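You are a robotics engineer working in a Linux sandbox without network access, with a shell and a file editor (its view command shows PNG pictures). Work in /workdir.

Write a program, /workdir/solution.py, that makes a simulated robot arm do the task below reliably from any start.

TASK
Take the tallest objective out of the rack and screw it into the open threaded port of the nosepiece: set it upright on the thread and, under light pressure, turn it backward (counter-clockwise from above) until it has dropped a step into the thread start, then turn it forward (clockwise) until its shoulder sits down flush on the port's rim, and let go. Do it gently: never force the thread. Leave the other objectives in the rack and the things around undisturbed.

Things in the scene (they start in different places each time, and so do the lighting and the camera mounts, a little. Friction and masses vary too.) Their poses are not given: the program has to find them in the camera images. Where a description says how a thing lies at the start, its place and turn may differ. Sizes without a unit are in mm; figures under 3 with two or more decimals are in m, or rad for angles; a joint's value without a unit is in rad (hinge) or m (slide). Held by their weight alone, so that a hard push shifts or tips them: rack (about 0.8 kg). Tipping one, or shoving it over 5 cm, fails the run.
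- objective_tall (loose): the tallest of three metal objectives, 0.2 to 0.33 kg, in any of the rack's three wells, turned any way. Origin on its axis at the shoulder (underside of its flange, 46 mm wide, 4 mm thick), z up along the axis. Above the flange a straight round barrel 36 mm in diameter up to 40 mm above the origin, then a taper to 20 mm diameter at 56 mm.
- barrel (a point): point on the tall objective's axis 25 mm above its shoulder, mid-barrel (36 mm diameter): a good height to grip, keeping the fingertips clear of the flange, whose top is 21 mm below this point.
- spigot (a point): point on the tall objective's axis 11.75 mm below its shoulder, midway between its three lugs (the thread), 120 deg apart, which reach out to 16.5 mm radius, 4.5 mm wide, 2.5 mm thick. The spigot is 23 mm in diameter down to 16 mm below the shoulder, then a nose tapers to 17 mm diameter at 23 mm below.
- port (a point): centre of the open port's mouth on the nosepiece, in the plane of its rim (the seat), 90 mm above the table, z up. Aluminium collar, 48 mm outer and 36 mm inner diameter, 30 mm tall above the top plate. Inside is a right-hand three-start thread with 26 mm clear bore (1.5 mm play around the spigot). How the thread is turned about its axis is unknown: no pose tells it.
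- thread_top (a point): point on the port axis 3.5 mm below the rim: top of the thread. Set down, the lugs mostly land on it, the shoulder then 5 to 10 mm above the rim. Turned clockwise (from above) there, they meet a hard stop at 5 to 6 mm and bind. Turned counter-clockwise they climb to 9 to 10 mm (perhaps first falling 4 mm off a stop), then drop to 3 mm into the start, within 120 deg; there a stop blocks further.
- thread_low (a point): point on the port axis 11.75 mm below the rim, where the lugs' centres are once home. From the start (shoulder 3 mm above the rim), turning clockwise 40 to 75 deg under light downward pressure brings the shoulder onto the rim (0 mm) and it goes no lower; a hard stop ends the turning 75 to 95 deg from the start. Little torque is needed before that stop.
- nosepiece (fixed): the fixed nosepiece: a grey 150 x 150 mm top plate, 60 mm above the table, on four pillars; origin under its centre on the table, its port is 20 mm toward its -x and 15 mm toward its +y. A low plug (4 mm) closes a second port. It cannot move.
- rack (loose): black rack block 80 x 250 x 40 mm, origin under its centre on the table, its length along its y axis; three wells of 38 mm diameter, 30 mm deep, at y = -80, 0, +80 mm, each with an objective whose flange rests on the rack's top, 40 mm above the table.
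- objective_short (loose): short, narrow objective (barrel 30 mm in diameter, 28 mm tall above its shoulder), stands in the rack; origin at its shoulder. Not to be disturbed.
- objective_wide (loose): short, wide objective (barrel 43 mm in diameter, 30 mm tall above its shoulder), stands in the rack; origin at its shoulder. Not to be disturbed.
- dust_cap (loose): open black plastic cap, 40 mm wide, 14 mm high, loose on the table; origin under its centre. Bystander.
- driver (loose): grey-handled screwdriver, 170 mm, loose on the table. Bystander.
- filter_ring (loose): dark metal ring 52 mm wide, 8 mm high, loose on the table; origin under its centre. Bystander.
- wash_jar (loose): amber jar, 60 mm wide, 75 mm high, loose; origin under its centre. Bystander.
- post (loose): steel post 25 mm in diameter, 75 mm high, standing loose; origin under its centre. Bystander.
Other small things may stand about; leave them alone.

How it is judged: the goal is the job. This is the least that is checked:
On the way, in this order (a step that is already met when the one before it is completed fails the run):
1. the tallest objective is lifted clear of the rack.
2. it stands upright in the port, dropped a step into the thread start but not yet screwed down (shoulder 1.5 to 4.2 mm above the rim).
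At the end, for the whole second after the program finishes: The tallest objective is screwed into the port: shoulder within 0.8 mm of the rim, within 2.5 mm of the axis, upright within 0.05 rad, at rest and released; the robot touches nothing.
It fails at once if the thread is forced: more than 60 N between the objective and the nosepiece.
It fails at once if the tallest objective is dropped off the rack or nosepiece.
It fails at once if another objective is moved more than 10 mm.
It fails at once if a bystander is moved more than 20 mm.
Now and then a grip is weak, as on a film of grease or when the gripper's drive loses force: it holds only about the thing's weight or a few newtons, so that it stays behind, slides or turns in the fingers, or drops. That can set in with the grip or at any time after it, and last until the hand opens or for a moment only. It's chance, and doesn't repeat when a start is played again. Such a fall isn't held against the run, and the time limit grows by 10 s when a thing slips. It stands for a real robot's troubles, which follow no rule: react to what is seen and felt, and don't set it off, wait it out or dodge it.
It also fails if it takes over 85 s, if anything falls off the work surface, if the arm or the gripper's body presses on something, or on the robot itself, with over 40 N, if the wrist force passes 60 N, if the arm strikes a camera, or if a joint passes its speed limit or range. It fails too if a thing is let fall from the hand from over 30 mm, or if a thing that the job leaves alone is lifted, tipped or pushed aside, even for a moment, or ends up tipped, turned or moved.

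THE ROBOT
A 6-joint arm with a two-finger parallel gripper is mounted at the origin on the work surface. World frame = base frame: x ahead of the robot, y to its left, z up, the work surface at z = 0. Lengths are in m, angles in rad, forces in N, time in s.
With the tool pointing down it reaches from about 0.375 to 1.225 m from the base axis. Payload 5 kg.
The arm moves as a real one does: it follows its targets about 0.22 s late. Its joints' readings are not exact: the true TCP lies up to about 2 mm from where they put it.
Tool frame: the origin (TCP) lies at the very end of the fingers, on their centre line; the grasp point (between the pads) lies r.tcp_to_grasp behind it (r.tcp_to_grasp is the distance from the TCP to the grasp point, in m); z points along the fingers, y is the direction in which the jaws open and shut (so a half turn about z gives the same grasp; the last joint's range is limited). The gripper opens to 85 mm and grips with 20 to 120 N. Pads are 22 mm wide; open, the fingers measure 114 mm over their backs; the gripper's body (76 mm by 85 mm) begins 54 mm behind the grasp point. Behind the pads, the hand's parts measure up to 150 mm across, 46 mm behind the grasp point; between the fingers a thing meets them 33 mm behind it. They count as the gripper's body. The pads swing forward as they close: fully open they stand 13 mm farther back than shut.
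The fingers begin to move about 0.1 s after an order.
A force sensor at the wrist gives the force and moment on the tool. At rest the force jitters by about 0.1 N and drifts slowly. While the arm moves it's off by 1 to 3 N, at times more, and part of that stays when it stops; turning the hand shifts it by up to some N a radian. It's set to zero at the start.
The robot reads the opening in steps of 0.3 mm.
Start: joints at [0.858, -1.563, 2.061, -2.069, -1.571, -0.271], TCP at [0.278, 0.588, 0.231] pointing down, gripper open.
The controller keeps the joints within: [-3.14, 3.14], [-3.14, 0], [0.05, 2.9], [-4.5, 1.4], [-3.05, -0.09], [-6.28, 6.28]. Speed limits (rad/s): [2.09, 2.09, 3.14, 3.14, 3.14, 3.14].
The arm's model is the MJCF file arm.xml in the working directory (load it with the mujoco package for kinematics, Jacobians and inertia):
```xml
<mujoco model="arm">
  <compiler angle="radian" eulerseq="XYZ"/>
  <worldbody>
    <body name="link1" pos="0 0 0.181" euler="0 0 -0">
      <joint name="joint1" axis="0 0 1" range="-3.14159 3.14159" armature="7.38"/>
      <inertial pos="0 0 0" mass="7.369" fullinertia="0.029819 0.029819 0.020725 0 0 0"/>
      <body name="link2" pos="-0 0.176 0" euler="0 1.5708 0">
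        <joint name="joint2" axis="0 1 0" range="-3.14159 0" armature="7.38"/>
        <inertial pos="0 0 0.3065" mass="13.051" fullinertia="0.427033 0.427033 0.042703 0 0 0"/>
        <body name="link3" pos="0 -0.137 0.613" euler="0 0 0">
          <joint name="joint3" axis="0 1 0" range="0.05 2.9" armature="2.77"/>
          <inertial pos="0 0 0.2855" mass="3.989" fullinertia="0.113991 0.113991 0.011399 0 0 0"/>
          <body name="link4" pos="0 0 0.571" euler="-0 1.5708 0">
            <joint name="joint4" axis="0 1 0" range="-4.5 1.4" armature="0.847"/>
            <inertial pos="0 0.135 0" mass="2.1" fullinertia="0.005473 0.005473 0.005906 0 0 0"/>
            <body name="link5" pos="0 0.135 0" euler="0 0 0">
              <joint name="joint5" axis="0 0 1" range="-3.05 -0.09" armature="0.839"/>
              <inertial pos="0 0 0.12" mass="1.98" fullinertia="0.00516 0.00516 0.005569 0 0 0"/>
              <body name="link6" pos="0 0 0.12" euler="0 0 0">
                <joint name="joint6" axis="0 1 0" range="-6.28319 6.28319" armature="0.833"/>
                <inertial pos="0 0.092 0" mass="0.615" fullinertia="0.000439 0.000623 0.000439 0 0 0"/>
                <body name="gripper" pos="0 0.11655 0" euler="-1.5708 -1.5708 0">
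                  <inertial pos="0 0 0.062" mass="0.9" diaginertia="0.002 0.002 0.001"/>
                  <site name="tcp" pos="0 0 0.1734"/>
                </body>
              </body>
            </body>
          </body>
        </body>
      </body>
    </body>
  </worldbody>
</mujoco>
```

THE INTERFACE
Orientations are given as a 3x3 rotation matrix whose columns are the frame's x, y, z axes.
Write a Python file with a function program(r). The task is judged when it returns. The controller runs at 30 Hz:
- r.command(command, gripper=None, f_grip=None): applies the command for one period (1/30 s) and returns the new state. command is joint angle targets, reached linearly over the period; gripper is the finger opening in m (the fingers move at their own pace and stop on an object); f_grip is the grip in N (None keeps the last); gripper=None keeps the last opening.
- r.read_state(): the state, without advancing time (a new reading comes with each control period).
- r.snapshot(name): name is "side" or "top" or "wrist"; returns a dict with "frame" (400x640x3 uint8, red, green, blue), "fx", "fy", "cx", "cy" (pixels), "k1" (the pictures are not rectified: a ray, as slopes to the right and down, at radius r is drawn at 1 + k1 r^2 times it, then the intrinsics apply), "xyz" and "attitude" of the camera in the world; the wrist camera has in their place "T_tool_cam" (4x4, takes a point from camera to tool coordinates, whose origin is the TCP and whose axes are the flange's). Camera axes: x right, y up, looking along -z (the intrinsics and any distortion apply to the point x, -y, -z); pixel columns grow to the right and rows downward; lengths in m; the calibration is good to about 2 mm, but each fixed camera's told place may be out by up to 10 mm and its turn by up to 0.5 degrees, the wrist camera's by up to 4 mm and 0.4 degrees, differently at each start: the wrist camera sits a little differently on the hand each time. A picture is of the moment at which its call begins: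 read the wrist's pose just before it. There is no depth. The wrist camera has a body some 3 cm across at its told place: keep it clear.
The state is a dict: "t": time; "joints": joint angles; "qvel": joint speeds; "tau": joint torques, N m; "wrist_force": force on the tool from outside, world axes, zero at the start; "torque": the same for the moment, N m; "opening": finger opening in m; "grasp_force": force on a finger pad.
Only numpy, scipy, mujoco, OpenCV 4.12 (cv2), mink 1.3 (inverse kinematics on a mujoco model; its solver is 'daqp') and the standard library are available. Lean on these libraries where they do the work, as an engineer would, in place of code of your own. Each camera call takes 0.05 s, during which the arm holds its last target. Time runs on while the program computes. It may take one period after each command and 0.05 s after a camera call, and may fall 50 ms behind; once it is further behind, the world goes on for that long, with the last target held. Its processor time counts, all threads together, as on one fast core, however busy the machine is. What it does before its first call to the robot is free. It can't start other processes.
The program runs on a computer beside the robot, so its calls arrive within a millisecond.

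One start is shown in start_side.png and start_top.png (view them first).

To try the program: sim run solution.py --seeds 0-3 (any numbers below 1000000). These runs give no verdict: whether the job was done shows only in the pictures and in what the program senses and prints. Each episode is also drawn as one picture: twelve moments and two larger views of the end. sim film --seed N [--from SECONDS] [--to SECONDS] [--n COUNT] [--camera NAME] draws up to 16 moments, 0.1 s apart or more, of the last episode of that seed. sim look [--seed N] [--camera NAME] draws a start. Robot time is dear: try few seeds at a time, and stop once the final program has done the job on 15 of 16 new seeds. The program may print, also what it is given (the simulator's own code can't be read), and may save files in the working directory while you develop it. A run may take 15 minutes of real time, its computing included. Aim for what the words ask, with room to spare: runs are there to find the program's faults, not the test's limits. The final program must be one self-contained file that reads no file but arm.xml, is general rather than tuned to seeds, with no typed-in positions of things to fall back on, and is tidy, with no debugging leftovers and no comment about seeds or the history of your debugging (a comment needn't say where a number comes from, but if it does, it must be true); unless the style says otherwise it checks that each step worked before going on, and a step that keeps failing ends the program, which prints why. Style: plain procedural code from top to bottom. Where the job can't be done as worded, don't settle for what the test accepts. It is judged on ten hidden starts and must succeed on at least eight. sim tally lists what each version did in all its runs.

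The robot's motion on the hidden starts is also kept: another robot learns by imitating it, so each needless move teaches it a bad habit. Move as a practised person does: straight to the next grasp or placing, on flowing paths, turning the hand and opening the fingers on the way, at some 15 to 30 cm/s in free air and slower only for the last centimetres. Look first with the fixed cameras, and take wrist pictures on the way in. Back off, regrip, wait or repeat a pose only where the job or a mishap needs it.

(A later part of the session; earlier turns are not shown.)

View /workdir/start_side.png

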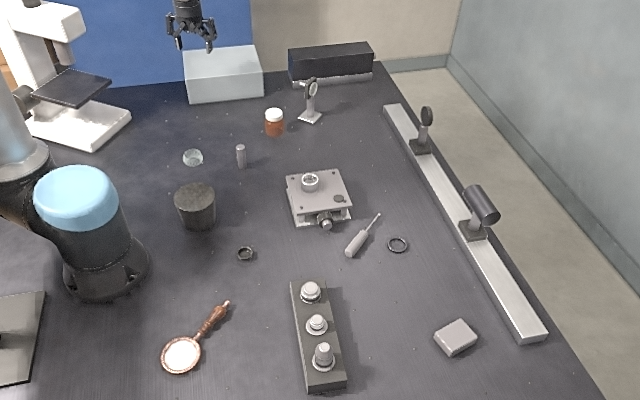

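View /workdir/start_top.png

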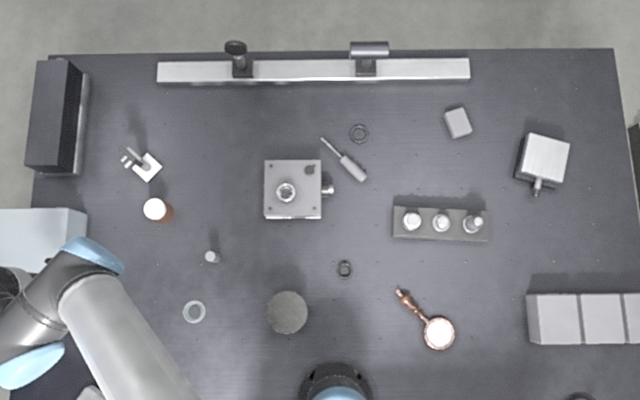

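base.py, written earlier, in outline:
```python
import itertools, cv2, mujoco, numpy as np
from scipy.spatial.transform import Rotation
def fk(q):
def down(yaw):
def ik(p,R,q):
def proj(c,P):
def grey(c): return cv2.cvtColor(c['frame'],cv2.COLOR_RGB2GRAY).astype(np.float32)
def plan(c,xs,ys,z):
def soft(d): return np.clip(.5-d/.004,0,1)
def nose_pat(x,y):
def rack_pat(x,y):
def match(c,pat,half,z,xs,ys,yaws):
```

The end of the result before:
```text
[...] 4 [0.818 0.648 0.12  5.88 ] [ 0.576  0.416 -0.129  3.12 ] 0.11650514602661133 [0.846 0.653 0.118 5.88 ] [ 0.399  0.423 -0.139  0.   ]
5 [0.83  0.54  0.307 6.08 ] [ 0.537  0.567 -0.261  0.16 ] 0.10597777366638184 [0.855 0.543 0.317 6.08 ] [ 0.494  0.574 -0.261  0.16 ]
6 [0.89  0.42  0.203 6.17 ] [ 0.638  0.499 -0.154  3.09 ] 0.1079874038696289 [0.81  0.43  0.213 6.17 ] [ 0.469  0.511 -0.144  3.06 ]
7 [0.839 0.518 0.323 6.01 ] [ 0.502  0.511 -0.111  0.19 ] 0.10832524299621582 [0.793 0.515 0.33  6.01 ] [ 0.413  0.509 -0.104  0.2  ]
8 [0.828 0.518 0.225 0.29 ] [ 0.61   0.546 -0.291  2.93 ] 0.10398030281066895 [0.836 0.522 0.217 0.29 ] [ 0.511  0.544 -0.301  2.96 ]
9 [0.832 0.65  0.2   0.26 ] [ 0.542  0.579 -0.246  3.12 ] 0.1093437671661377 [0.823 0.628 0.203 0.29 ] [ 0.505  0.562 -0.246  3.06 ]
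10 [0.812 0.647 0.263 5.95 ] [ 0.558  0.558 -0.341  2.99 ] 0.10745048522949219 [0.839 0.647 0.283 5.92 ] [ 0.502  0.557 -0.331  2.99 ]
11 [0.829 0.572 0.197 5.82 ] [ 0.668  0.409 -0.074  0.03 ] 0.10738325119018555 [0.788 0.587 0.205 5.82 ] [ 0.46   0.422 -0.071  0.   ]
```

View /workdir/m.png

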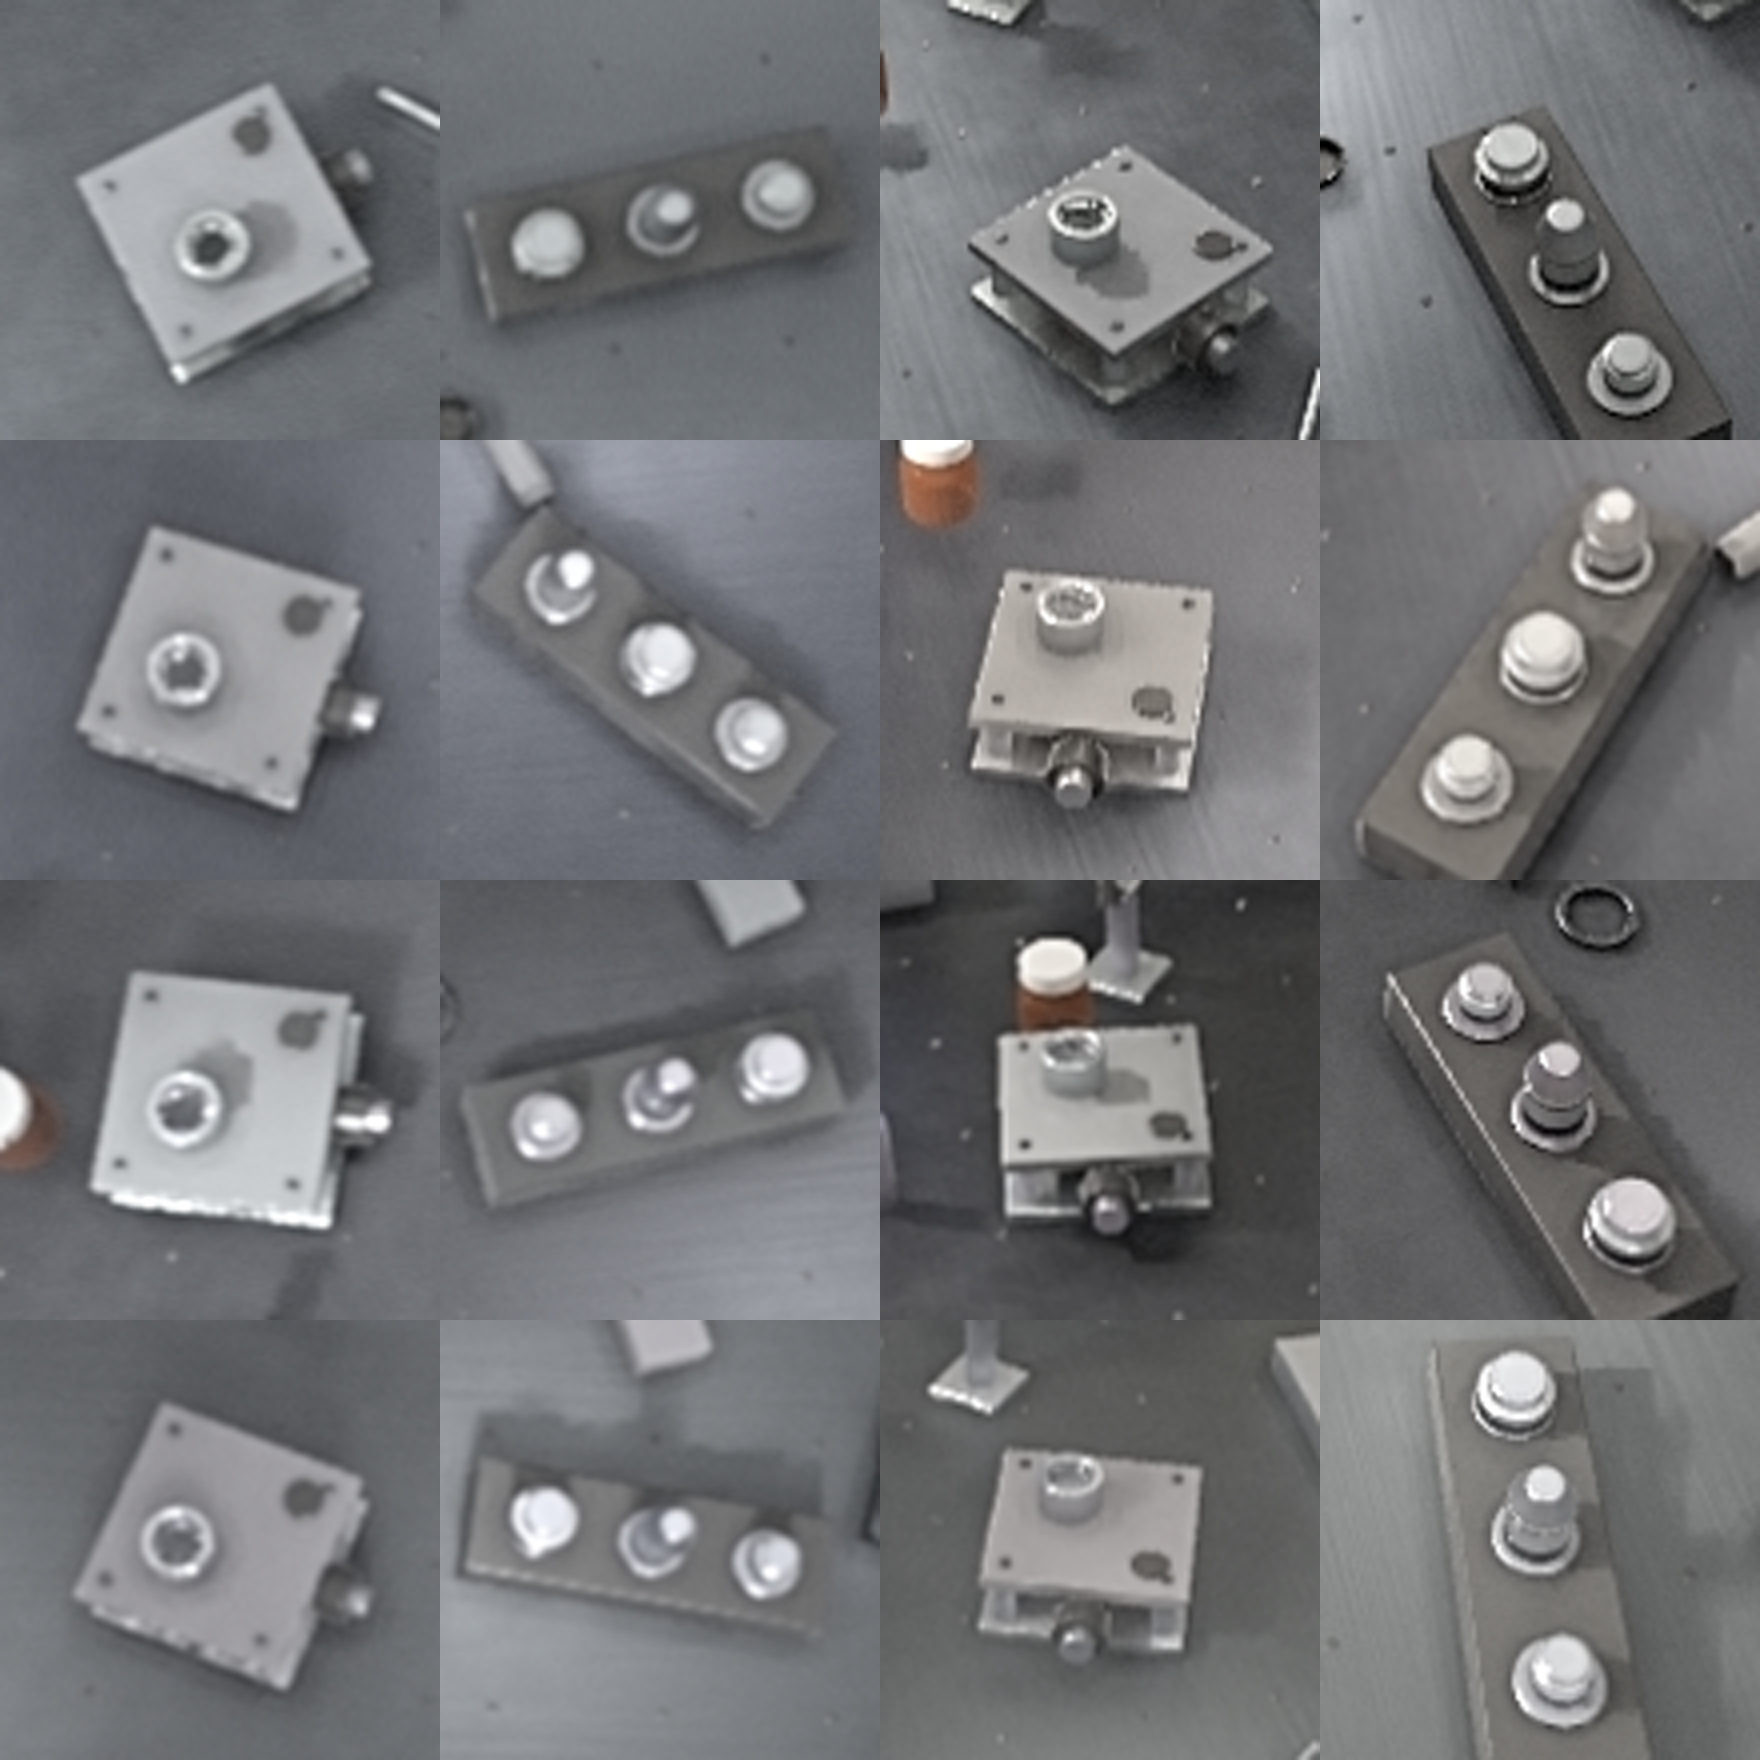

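```bash
cd /workdir; cat base.py > fly.py; cat >> fly.py <<'E'
import pickle,hashlib
def program(r):
    top=r.snapshot('top');h=hashlib.md5(np.array(top['xyz']).tobytes()).hexdigest()[:6]
    sid=dict(l.split() for l in open('data/ids'))[h]
    n=find(top,nose_pat,.11,.06,6.28);k=find(top,rack_pat,.125,.065,3.14)
    S=dict(q=r.read_state()['joints']);p,R=fk(S['q']);S['x']=np.r_[p,np.arctan2(R[1,0],R[0,0])]
    log=[];pics=[]
    def snap():
        s=r.read_state();c=r.snapshot('wrist');c['state']=s;pics.append(c)
    def go(x,T,sn=(),g=None):
        x0=S['x'];N=int(T*30)
        for i in range(1,N+1):
            u=i/N;y=x0+(x-x0)*u*u*(3-2*u);S['q']=ik(y[:3],down(y[3]),S['q'])
            s=r.command(S['q'],g);log.append((S['q'],s))
            if i in [int(a*N) for a in sn]:snap()
        S['x']=x
    yaw=(k[3]+np.pi/2)%np.pi
    snap()
    go(np.r_[n[1]-.02,n[2],.2,1.4],2,(.9,))
    go(S['x'],.6,(1,))
    go(np.r_[n[1]-.02,n[2]-.03,.135,1.4],.7)
    go(S['x'],.6,(1,))
    go(np.r_[k[1],k[2],.2,yaw],1.8,(.25,.8,1))
    go(np.r_[k[1],k[2],.11,yaw],.8,(.7,))
    go(S['x'],.6,(1,))
    go(S['x']+[0,0,.002,0],.04)
    go(S['x'],1,(1,),.06)
    go(S['x']+[0,0,0,1.5],1,g=.036)
    go(S['x'],.6,(1,))
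    pickle.dump(dict(log=log,pics=pics,n=n,k=k),open(f'data/fly{sid}.pkl','wb'))
E
sim run fly.py --seeds 1,3,5
cat > v3.py <<'E'
from base import *
import pickle
D=pickle.load(open('data/fly1.pkl','rb'));a=[c['frame'][...,::-1] for c in D['pics']];a.append(a[0]*0)
cv2.imwrite('m.png',np.vstack([np.hstack(a[i:i+3]) for i in range(0,12,3)]))
for q,s in D['log'][-85:-55]: print(round(s['t'],3),(fk(q)[0]*1000).round(2),(fk(s['joints'])[0]*1000).round(2),s['wrist_force'].round(2),s['torque'].round(3),round(s['opening'],4))
E
python v3.py
```

View /workdir/m.png

```text
seed 1: ran (11.68 s, 0.05 s of it while the program computed)
  peaks (forces smoothed over 0.04 s; joint_speed as a share of its limit): {'wrist_N': 1.21, 'joint_speed': 0.66}
seed 3: ran (11.68 s, 0.05 s of it while the program computed)
  peaks (forces smoothed over 0.04 s; joint_speed as a share of its limit): {'wrist_N': 1.26, 'joint_speed': 0.66}
seed 5: ran (11.68 s, 0.05 s of it while the program computed)
  peaks (forces smoothed over 0.04 s; joint_speed as a share of its limit): {'wrist_N': 1.62, 'joint_speed': 0.66}
seed 1 drawn, picture: /workdir/pics/film_15_1.png
seed 3 drawn, picture: /workdir/pics/film_15_3.png
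seed 5 drawn, picture: /workdir/pics/film_15_5.png
3 run
7.433 [ 421. -134.  110.] [ 420.99 -133.99  110.48] [2.03 2.95 0.32] [ 0.014 -0.01  -0.032] 0.0855
7.467 [ 421. -134.  110.] [ 420.99 -134.    110.36] [1.89 2.76 0.38] [ 0.012 -0.016 -0.021] 0.0855
7.5 [ 421. -134.  110.] [ 420.99 -134.    110.27] [1.74 3.01 0.36] [ 0.01  -0.018 -0.02 ] 0.0855
7.533 [ 421. -134.  110.] [ 420.99 -133.99  110.2 ] [ 1.7   2.94 -0.08] [ 0.015 -0.031 -0.009] 0.0855
7.567 [ 421. -134.  110.] [ 421.   -134.    110.15] [1.55 2.97 0.15] [ 0.002 -0.016 -0.018] 0.0855
7.6 [ 421. -134.  110.] [ 421.   -134.    110.12] [1.83 3.03 0.21] [ 0.01  -0.016 -0.032] 0.0855
7.683 [ 421. -134.  112.] [ 421.   -134.    110.05] [1.83 2.79 0.29] [ 0.001 -0.024 -0.02 ] 0.0855
7.717 [ 421. -134.  112.] [ 420.99 -133.99  110.09] [1.91 2.96 0.17] [ 0.013 -0.033 -0.034] 0.0855
7.75 [ 421. -134.  112.] [ 420.94 -133.95  110.23] [1.83 2.55 0.41] [ 0.02  -0.012 -0.035] 0.0855
7.783 [ 421. -134.  112.] [ 420.96 -133.97  110.51] [1.89 2.57 0.42] [ 0.012 -0.038 -0.017] 0.0855
7.817 [ 421. -134.  112.] [ 420.99 -133.99  110.79] [1.81 2.95 0.71] [ 0.021 -0.029 -0.013] 0.082
7.85 [ 421. -134.  112.] [ 421.   -134.    111.04] [1.78 3.21 0.25] [ 0.008 -0.013 -0.03 ] 0.0776
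7.883 [ 421. -134.  112.] [ 421.01 -134.01  111.25] [2.08 2.92 0.18] [ 0.013 -0.019 -0.032] 0.0731
7.917 [ 421. -134.  112.] [ 421.01 -134.01  111.42] [1.8  2.75 0.22] [ 0.002 -0.023 -0.016] 0.0687
7.95 [ 421. -134.  112.] [ 421.01 -134.01  111.55] [2.27 2.79 0.28] [ 0.011 -0.017 -0.039] 0.0639
7.983 [ 421. -134.  112.] [ 421.03 -134.02  111.67] [2.14 2.66 0.29] [ 0.    -0.028 -0.033] 0.0604
8.017 [ 421. -134.  112.] [ 421.02 -134.01  111.75] [2.18 2.85 0.44] [ 0.016 -0.029 -0.039] 0.0601
8.05 [ 421. -134.  112.] [ 421.01 -134.    111.8 ] [2.12 2.99 0.2 ] [ 0.006 -0.021 -0.024] 0.0601
8.083 [ 421. -134.  112.] [ 421.01 -134.    111.85] [2.22 2.77 0.42] [ 0.006 -0.037 -0.032] 0.0601
8.117 [ 421. -134.  112.] [ 421.01 -134.01  111.89] [2.09 2.8  0.48] [ 0.013 -0.024 -0.031] 0.0601
8.15 [ 421. -134.  112.] [ 421.   -134.    111.91] [2.23 2.83 0.4 ] [ 0.01  -0.026 -0.023] 0.0601
8.183 [ 421. -134.  112.] [ 421.   -134.    111.93] [2.44 2.86 0.27] [ 0.019 -0.03  -0.022] 0.0601
8.217 [ 421. -134.  112.] [ 421.01 -134.01  111.96] [2.25 2.99 0.14] [ 0.011 -0.021 -0.044] 0.0601
8.25 [ 421. -134.  112.] [ 421.   -134.    111.97] [2.19 2.78 0.24] [ 0.018 -0.022 -0.03 ] 0.0601
8.283 [ 421. -134.  112.] [ 421.01 -134.    111.98] [2.14 2.94 0.29] [ 0.021 -0.026 -0.037] 0.0601
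8.317 [ 421. -134.  112.] [ 421.   -134.    111.98] [2.07 2.79 0.23] [ 0.005 -0.02  -0.042] 0.0601
8.35 [ 421. -134.  112.] [ 421.   -134.    111.98] [2.2  2.81 0.32] [ 0.017 -0.009 -0.036] 0.0601
8.383 [ 421. -134.  112.] [ 421.01 -134.    111.99] [2.22 2.86 0.37] [ 0.014 -0.018 -0.031] 0.0601
8.417 [ 421. -134.  112.] [ 421.   -134.    111.99] [2.17 2.83 0.46] [ 0.017 -0.017 -0.03 ] 0.0601
8.45 [ 421. -134.  112.] [ 421.   -134.    111.99] [2.29 2.92 0.22] [ 0.013 -0.025 -0.032] 0.0601
```

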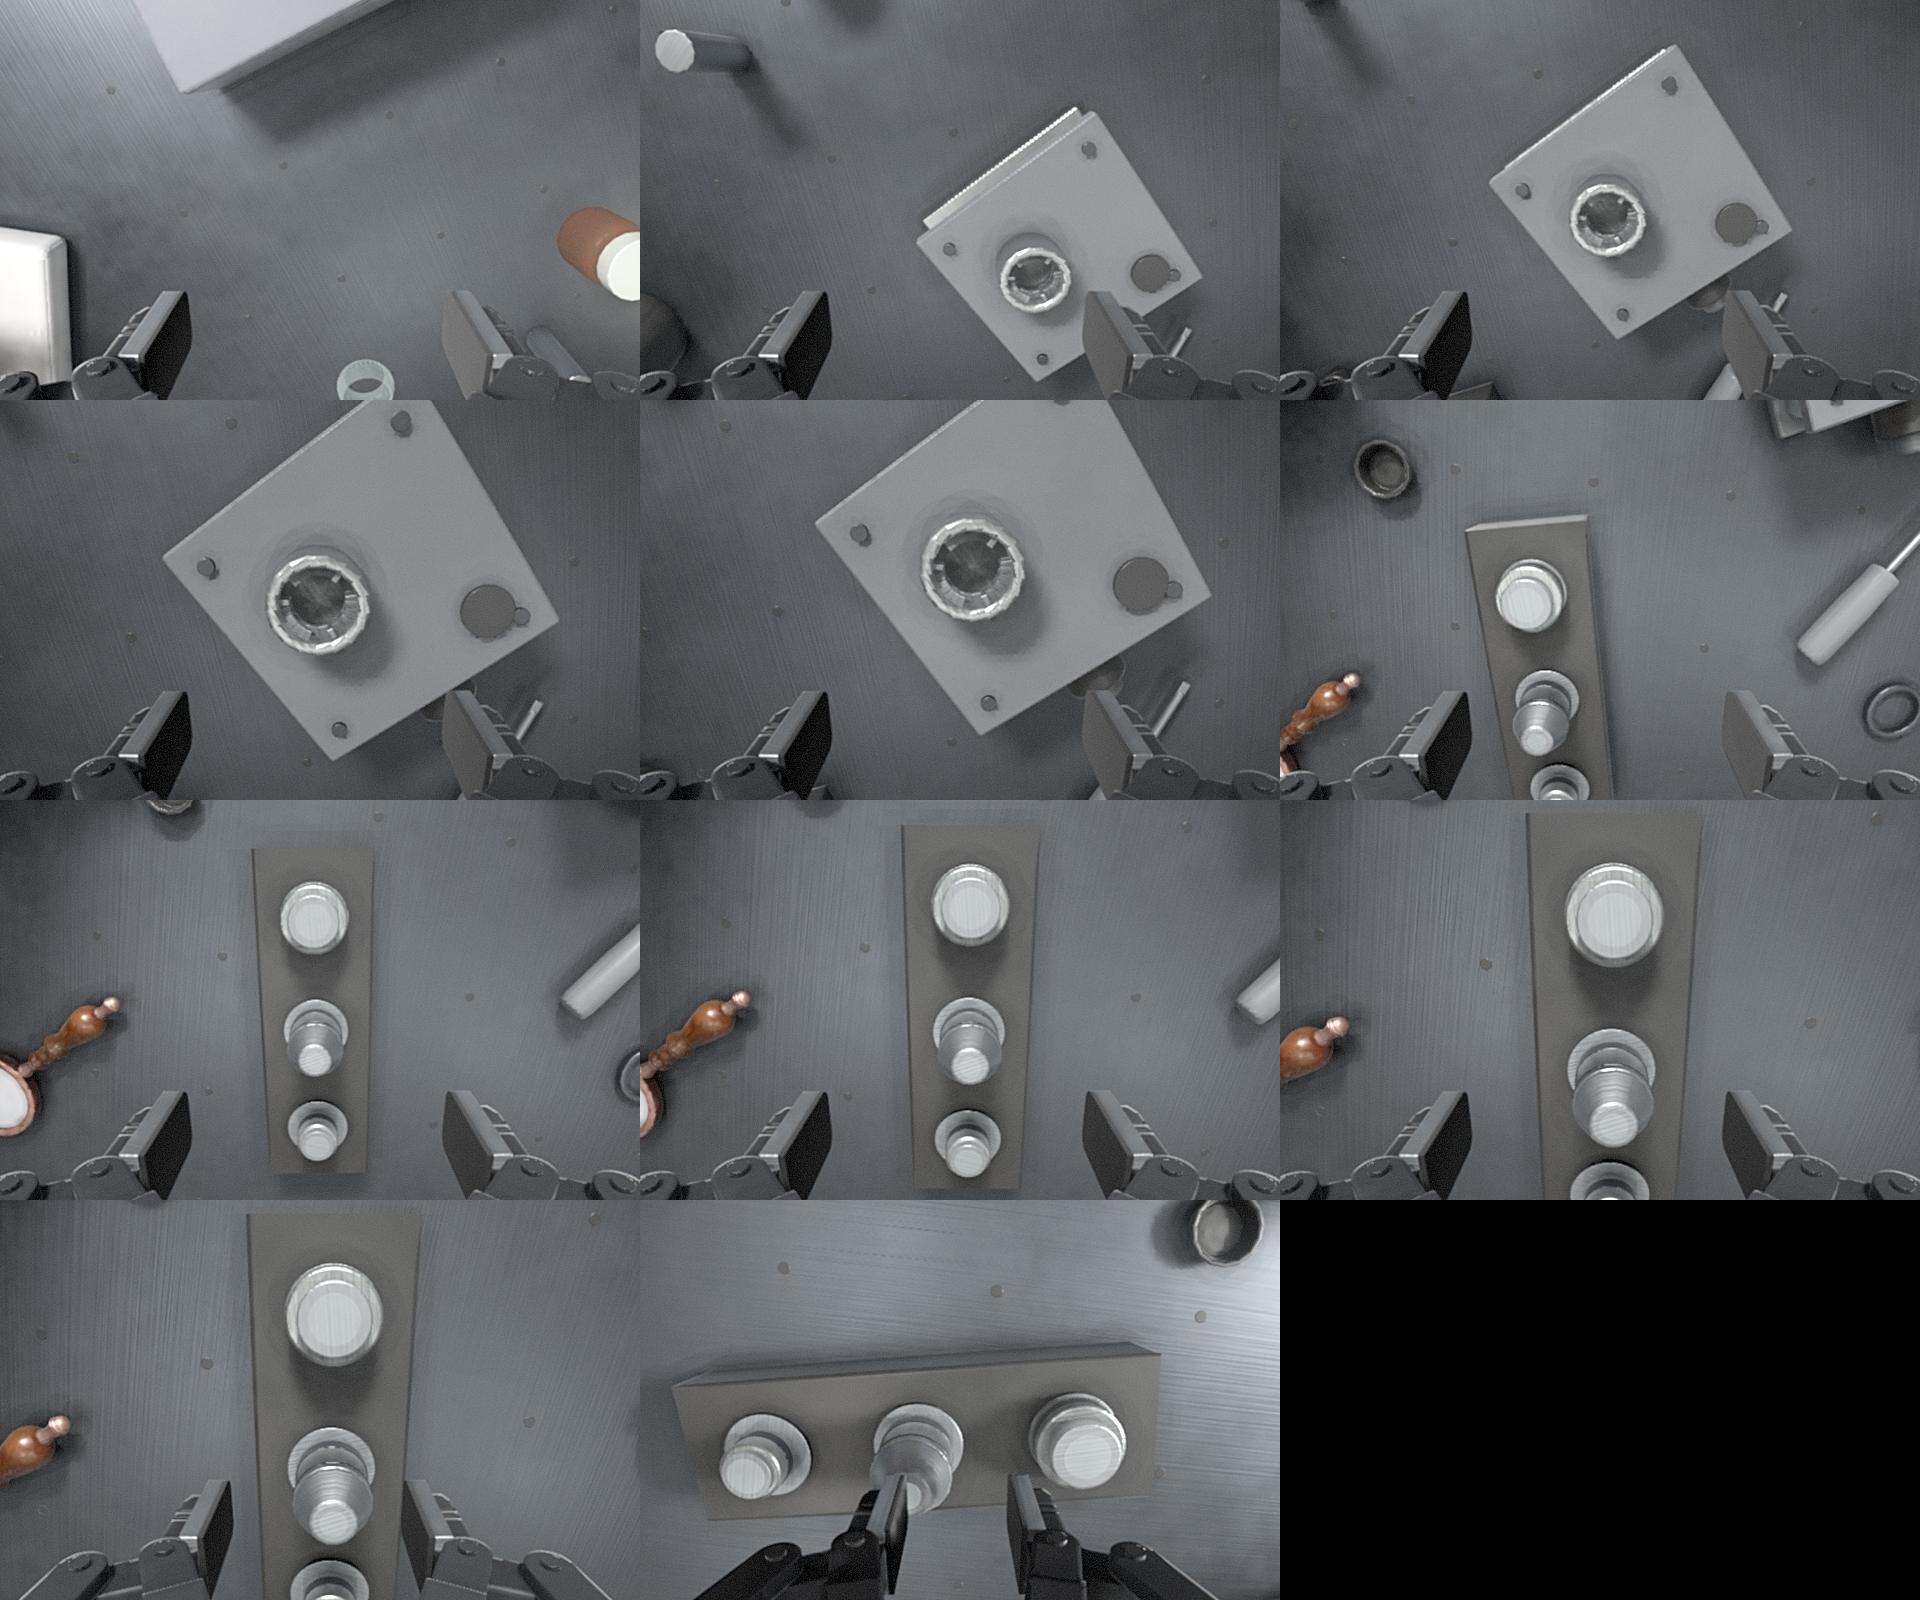

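```bash
cd /workdir; cat > v4.py <<'E'
from base import *
import pickle
rows=[]
for s in (1,3,5):
    D=pickle.load(open(f'data/fly{s}.pkl','rb'));a=[c['frame'][...,::-1] for c in D['pics']]
    Z=lambda im:cv2.resize(im,None,fx=3,fy=3,interpolation=cv2.INTER_CUBIC)
    rows.append(np.hstack([Z(a[3][120:290,235:405]),Z(a[9][210:380,250:400]),Z(a[0][230:400,80:220]),Z(a[0][230:400,420:560])]))
cv2.imwrite('m.png',np.vstack(rows))
a=[pickle.load(open(f'data/s{s}.pkl','rb'))['wrist']['frame'][260:,:,::-1] for s in range(12)]
cv2.imwrite('m2.png',np.vstack([np.hstack(a[i:i+2]) for i in range(0,12,2)]))
E
python v4.py
```

View /workdir/m.png

View /workdir/m2.png

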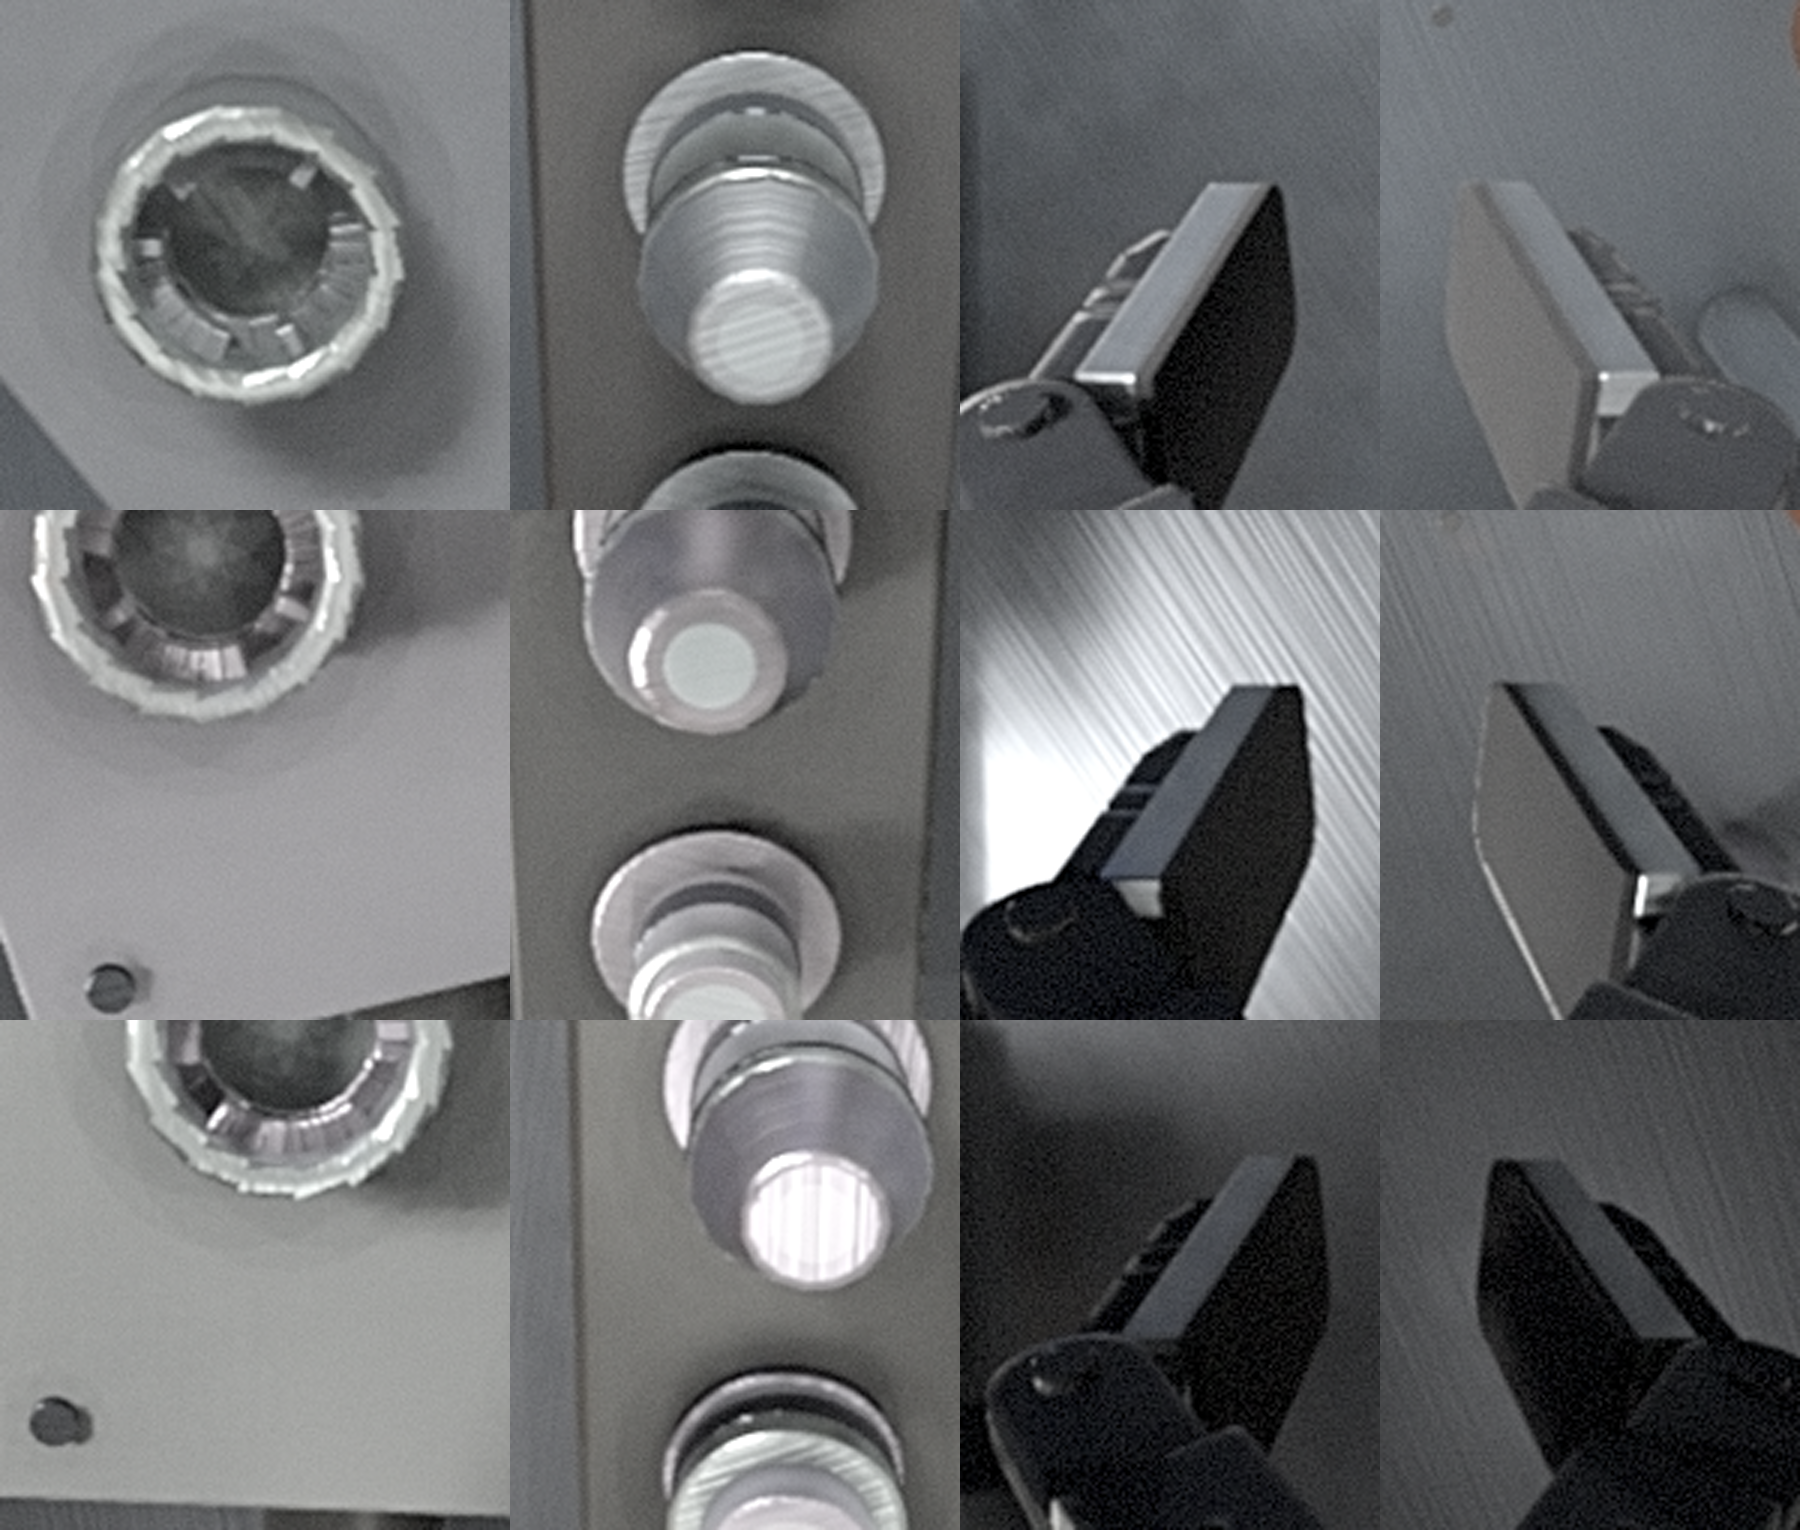

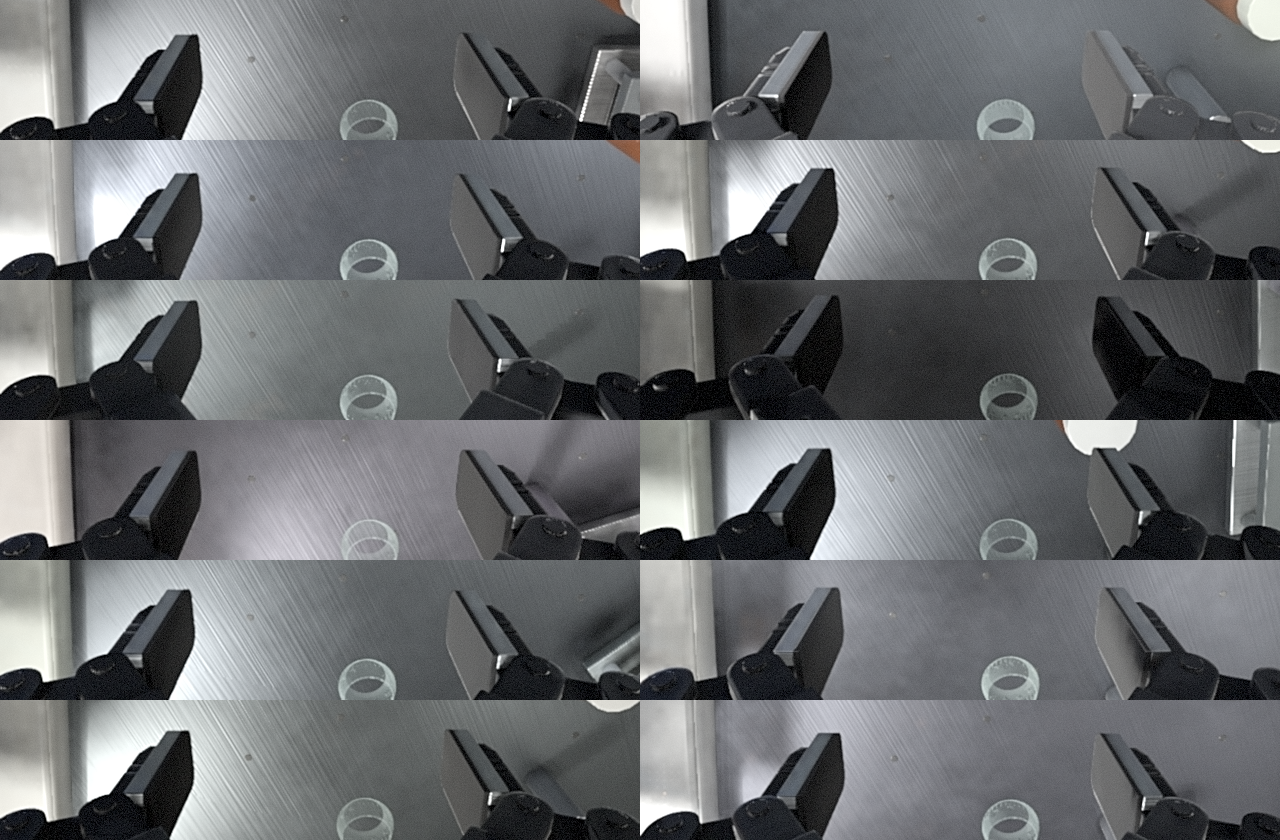

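```bash
cd /workdir; cat > v5.py <<'E'
from base import *
import pickle,time
def wrist(c,off=np.zeros(3),tool=False):
    p,R=(np.zeros(3),np.eye(3)) if tool else fk(c['state']['joints']);T=c['T_tool_cam']
    return dict(c,xyz=p+R@(T[:3,3]+off),attitude=R@T[:3,:3])
def line(a,b,n=12):
    a,b=np.array(a),np.array(b);return np.c_[a+np.linspace(.08,.92,n)[:,None]*(b-a),np.tile((b-a)/np.linalg.norm(b-a),(n,1))]
def arc(r,z,mid=0,half=np.pi,n=36):
    a=mid+half*(np.arange(n)*2+1-n)/n;return np.c_[r*np.cos(a),r*np.sin(a),a*0+z,-np.sin(a),np.cos(a),a*0]
def scorer(c,E,blur):
    g=cv2.GaussianBlur(np.log(grey(c)+20),(0,0),blur);G=cv2.merge([cv2.Sobel(g,-1,1,0),cv2.Sobel(g,-1,0,1)])*blur
    u=proj(c,E[:,:3]);t=proj(c,E[:,:3]+1e-4*E[:,3:])-u;t/=np.linalg.norm(t,axis=1)[:,None]
    def f(d):
        s=cv2.remap(G,proj(c,E[None,:,:3]+d[:,None]).astype(np.float32),None,cv2.INTER_LINEAR)
        a=abs(s[...,0]*t[:,1]-s[...,1]*t[:,0]);b=abs((s*t).sum(-1))
        return ((a-b)/(a+b+.4)).mean(1)
    return f
def fit(cs,E,span,step):
    d=np.zeros(3);span=np.array(span)
    for blur in (1.5,1,1):
        H=d+np.stack(np.meshgrid(*[np.arange(-round(s/step),round(s/step)+1)*step for s in span]),-1).reshape(-1,3)
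        sc=sum(scorer(c,E,blur)(H) for c in cs)/len(cs);d=H[sc.argmax()];span=np.minimum(span,step*1.4);step/=3
    return d,sc.max()
def pads(w,z=-.013):
    return np.vstack([line([x0,s*w/2,z-z0],[x1,s*w/2,z-z1]) for s in(-1,1) for x0,z0,x1,z1 in[(.011,0,-.011,0),(.011,0,.011,.035),(-.011,0,-.011,.02)]]+[line([.011,s*w/2,z],[.011,s*(w/2+.007),z],6) for s in(-1,1)])
def at(E,p):return E+np.r_[p,0,0,0]
def draw(c,E):
    im=cv2.resize(c['frame'][...,::-1],None,fx=3,fy=3,interpolation=cv2.INTER_CUBIC)
    for u in proj(c,E[:,:3]):cv2.circle(im,tuple(np.round(u*3+1).astype(int)),2,(0,0,255),-1)
    return im
if __name__=='__main__':
  np.set_printoptions(precision=2,suppress=True,linewidth=200);ims=[]
  for s in range(12):
    c=wrist(pickle.load(open(f'data/s{s}.pkl','rb'))['wrist'],tool=True);d,sc=fit([c],pads(.0855),[.006]*3,.001);print(s,d*1e3,sc)
  for s in (1,3,5):
    D=pickle.load(open(f'data/fly{s}.pkl','rb'));P=D['pics'];print('seed',s)
    for c in P[:9:2]:
        d,sc=fit([wrist(c,tool=True)],pads(.0855),[.006]*3,.001);print(d*1e3,sc)
    d,sc=fit([wrist(c,tool=True) for c in P[:9:2]],pads(.0855),[.006]*3,.001);off=-d
    ims.append(draw(wrist(P[8],off,True),pads(.0855))[750:,300:1600])
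    _,x,y,a=D['n'];Rz=Rotation.from_euler('z',a).as_matrix();p=np.r_[x,y,.09]+Rz@[-.02,.015,0]
    cs=[Rz@[.02+i*.075,-.015+j*.075,-.03] for i,j in[(1,1),(1,-1),(-1,-1),(-1,1)]]
    pl=np.vstack([line(cs[i-1],cs[i]) for i in range(4)])
    for c in P[1:5]:
        w=wrist(c,off);d,sc=fit([w],at(np.vstack([arc(.024,0),arc(.018,0)]),p),[.025,.025,0],.001)
        d2,sc2=fit([w],at(pl,p),[.025,.025,0],.001);print('port',(p+d)*1e3,round(sc,2),(p+d2)*1e3,round(sc2,2))
    p=np.r_[D['k'][1:3],.04]
    for c in P[5:]:
        w=wrist(c,off);v=w['xyz']-p;a=np.arctan2(v[1],v[0]);E=at(np.vstack([arc(.023,.004,a,1.7),arc(.01,.056,n=20),arc(.018,.04,a+1.7,.6,8),arc(.018,.04,a-1.7,.6,8)]),p)
        d,sc=fit([w],E,[.025,.025,0],.001);d2,sc2=fit([w],at(E,d),[.002,.002,.005],.001);print('obj',(p+d)*1e3,round(sc,2),(p+d+d2)*1e3,round(sc2,2))
        if c is P[9]:ims[-1]=np.hstack([ims[-1],draw(w,at(E,d))[[650,500,600][len(ims)-1]:,700:1250][:450]])
  cv2.imwrite('m.png',np.vstack(ims))
E
python v5.py
```

View /workdir/m.png

```text
0 [-2.56  1.33 -3.11] 0.5372750340926907
1 [-2.11 -2.56 -2.  ] 0.4942374877723546
2 [-3.78  0.33 -0.11] 0.4785049318836317
3 [-0.56  0.11 -2.56] 0.5309669280805707
4 [-0.11  0.11  1.89] 0.461541965939094
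5 [4.   1.   2.11] 0.5074045457500268
6 [-0.78  1.11 -3.56] 0.5152988489412024
7 [-0.78 -1.22 -2.33] 0.5968936492544671
8 [-1.67 -1.56 -1.56] 0.5230845967634302
9 [-0.56  1.67 -2.56] 0.45415608627944465
10 [-2.78 -2.56 -0.22] 0.4890836525706896
11 [-4.    1.11 -0.44] 0.4727038738300257
seed 1
[-2.11 -2.56 -2.  ] 0.4942374877723546
[-1.89 -2.56 -2.44] 0.48466819864893484
[-2.   -2.56 -2.33] 0.46387103467023816
[-2.22 -2.67 -1.44] 0.5990355123645632
[-2.33 -2.67 -1.44] 0.6064140292426835
port [586.13 149.47  90.  ] 0.48 [586.47 149.47  90.  ] 0.49
port [586.36 148.36  90.  ] 0.46 [586.13 149.36  90.  ] 0.64
port [586.13 148.03  90.  ] 0.38 [586.24 148.14  90.  ] 0.5
port [585.91 148.36  90.  ] 0.36 [586.02 148.14  90.  ] 0.46
obj [ 432.22 -151.78   40.  ] 0.63 [ 432.22 -152.33   39.  ] 0.63
obj [ 431.56 -152.22   40.  ] 0.6 [ 431.67 -152.78   38.33] 0.6
obj [ 431.33 -152.11   40.  ] 0.57 [ 431.67 -153.33   36.33] 0.58
obj [ 431.22 -152.44   40.  ] 0.59 [ 431.33 -152.67   39.56] 0.59
obj [ 431.22 -152.44   40.  ] 0.58 [ 431.33 -152.78   39.22] 0.58
obj [ 430.44 -153.44   40.  ] 0.48 [ 430.78 -153.56   39.  ] 0.48
seed 3
[-0.56  0.11 -2.56] 0.5309669280805707
[ 1.78  0.33 -2.11] 0.47590603254231456
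[ 0.44 -0.33 -4.33] 0.4802859006650147
[ 0.33  0.67 -4.67] 0.476012865707852
[-0.33  0.22 -2.89] 0.5239216017531421
port [525.78 116.9   90.  ] 0.45 [525.56 117.34  90.  ] 0.57
port [525.89 116.12  90.  ] 0.44 [525.78 117.12  90.  ] 0.6
port [525.44 116.01  90.  ] 0.38 [526.22 117.45  90.  ] 0.39
port [525.78 115.34  90.  ] 0.36 [525.89 117.68  90.  ] 0.38
obj [ 473.33 -232.89   40.  ] 0.61 [ 473.22 -233.     39.67] 0.61
obj [ 473.11 -233.44   40.  ] 0.6 [ 472.78 -234.     37.56] 0.6
obj [ 473.11 -233.44   40.  ] 0.59 [ 473.11 -233.44   40.22] 0.59
obj [ 473.   -233.78   40.  ] 0.59 [ 473.   -233.78   39.67] 0.59
obj [ 472.89 -233.56   40.  ] 0.58 [ 472.78 -233.89   38.56] 0.59
obj [ 472.11 -234.33   40.  ] 0.49 [ 472.89 -234.67   36.33] 0.52
seed 5
[4.   1.   2.11] 0.5074045457500268
[2.56 1.   0.67] 0.5117428602766717
[2.56 1.   0.22] 0.4978441144487599
[2.11 1.   0.22] 0.456292893785355
[2.11 1.   0.44] 0.43234559652491605
port [530.66 328.84  90.  ] 0.47 [530.55 330.62  90.  ] 0.68
port [530.88 328.28  90.  ] 0.41 [530.44 328.51  90.  ] 0.68
port [530.66 328.28  90.  ] 0.35 [530.55 329.39  90.  ] 0.45
port [530.66 328.17  90.  ] 0.38 [530.33 328.73  90.  ] 0.42
obj [ 578.11 -262.22   40.  ] 0.43 [ 579.33 -265.67   35.22] 0.44
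obj [ 578.33 -263.67   40.  ] 0.6 [ 578.67 -264.67   36.56] 0.61
obj [ 578.   -263.67   40.  ] 0.6 [ 578.44 -264.56   36.67] 0.61
obj [ 577.78 -264.11   40.  ] 0.54 [ 578.   -264.56   37.22] 0.57
obj [ 577.89 -263.78   40.  ] 0.56 [ 578.22 -265.     36.11] 0.59
obj [ 576.67 -265.     40.  ] 0.56 [ 577.44 -264.89   38.11] 0.58
```

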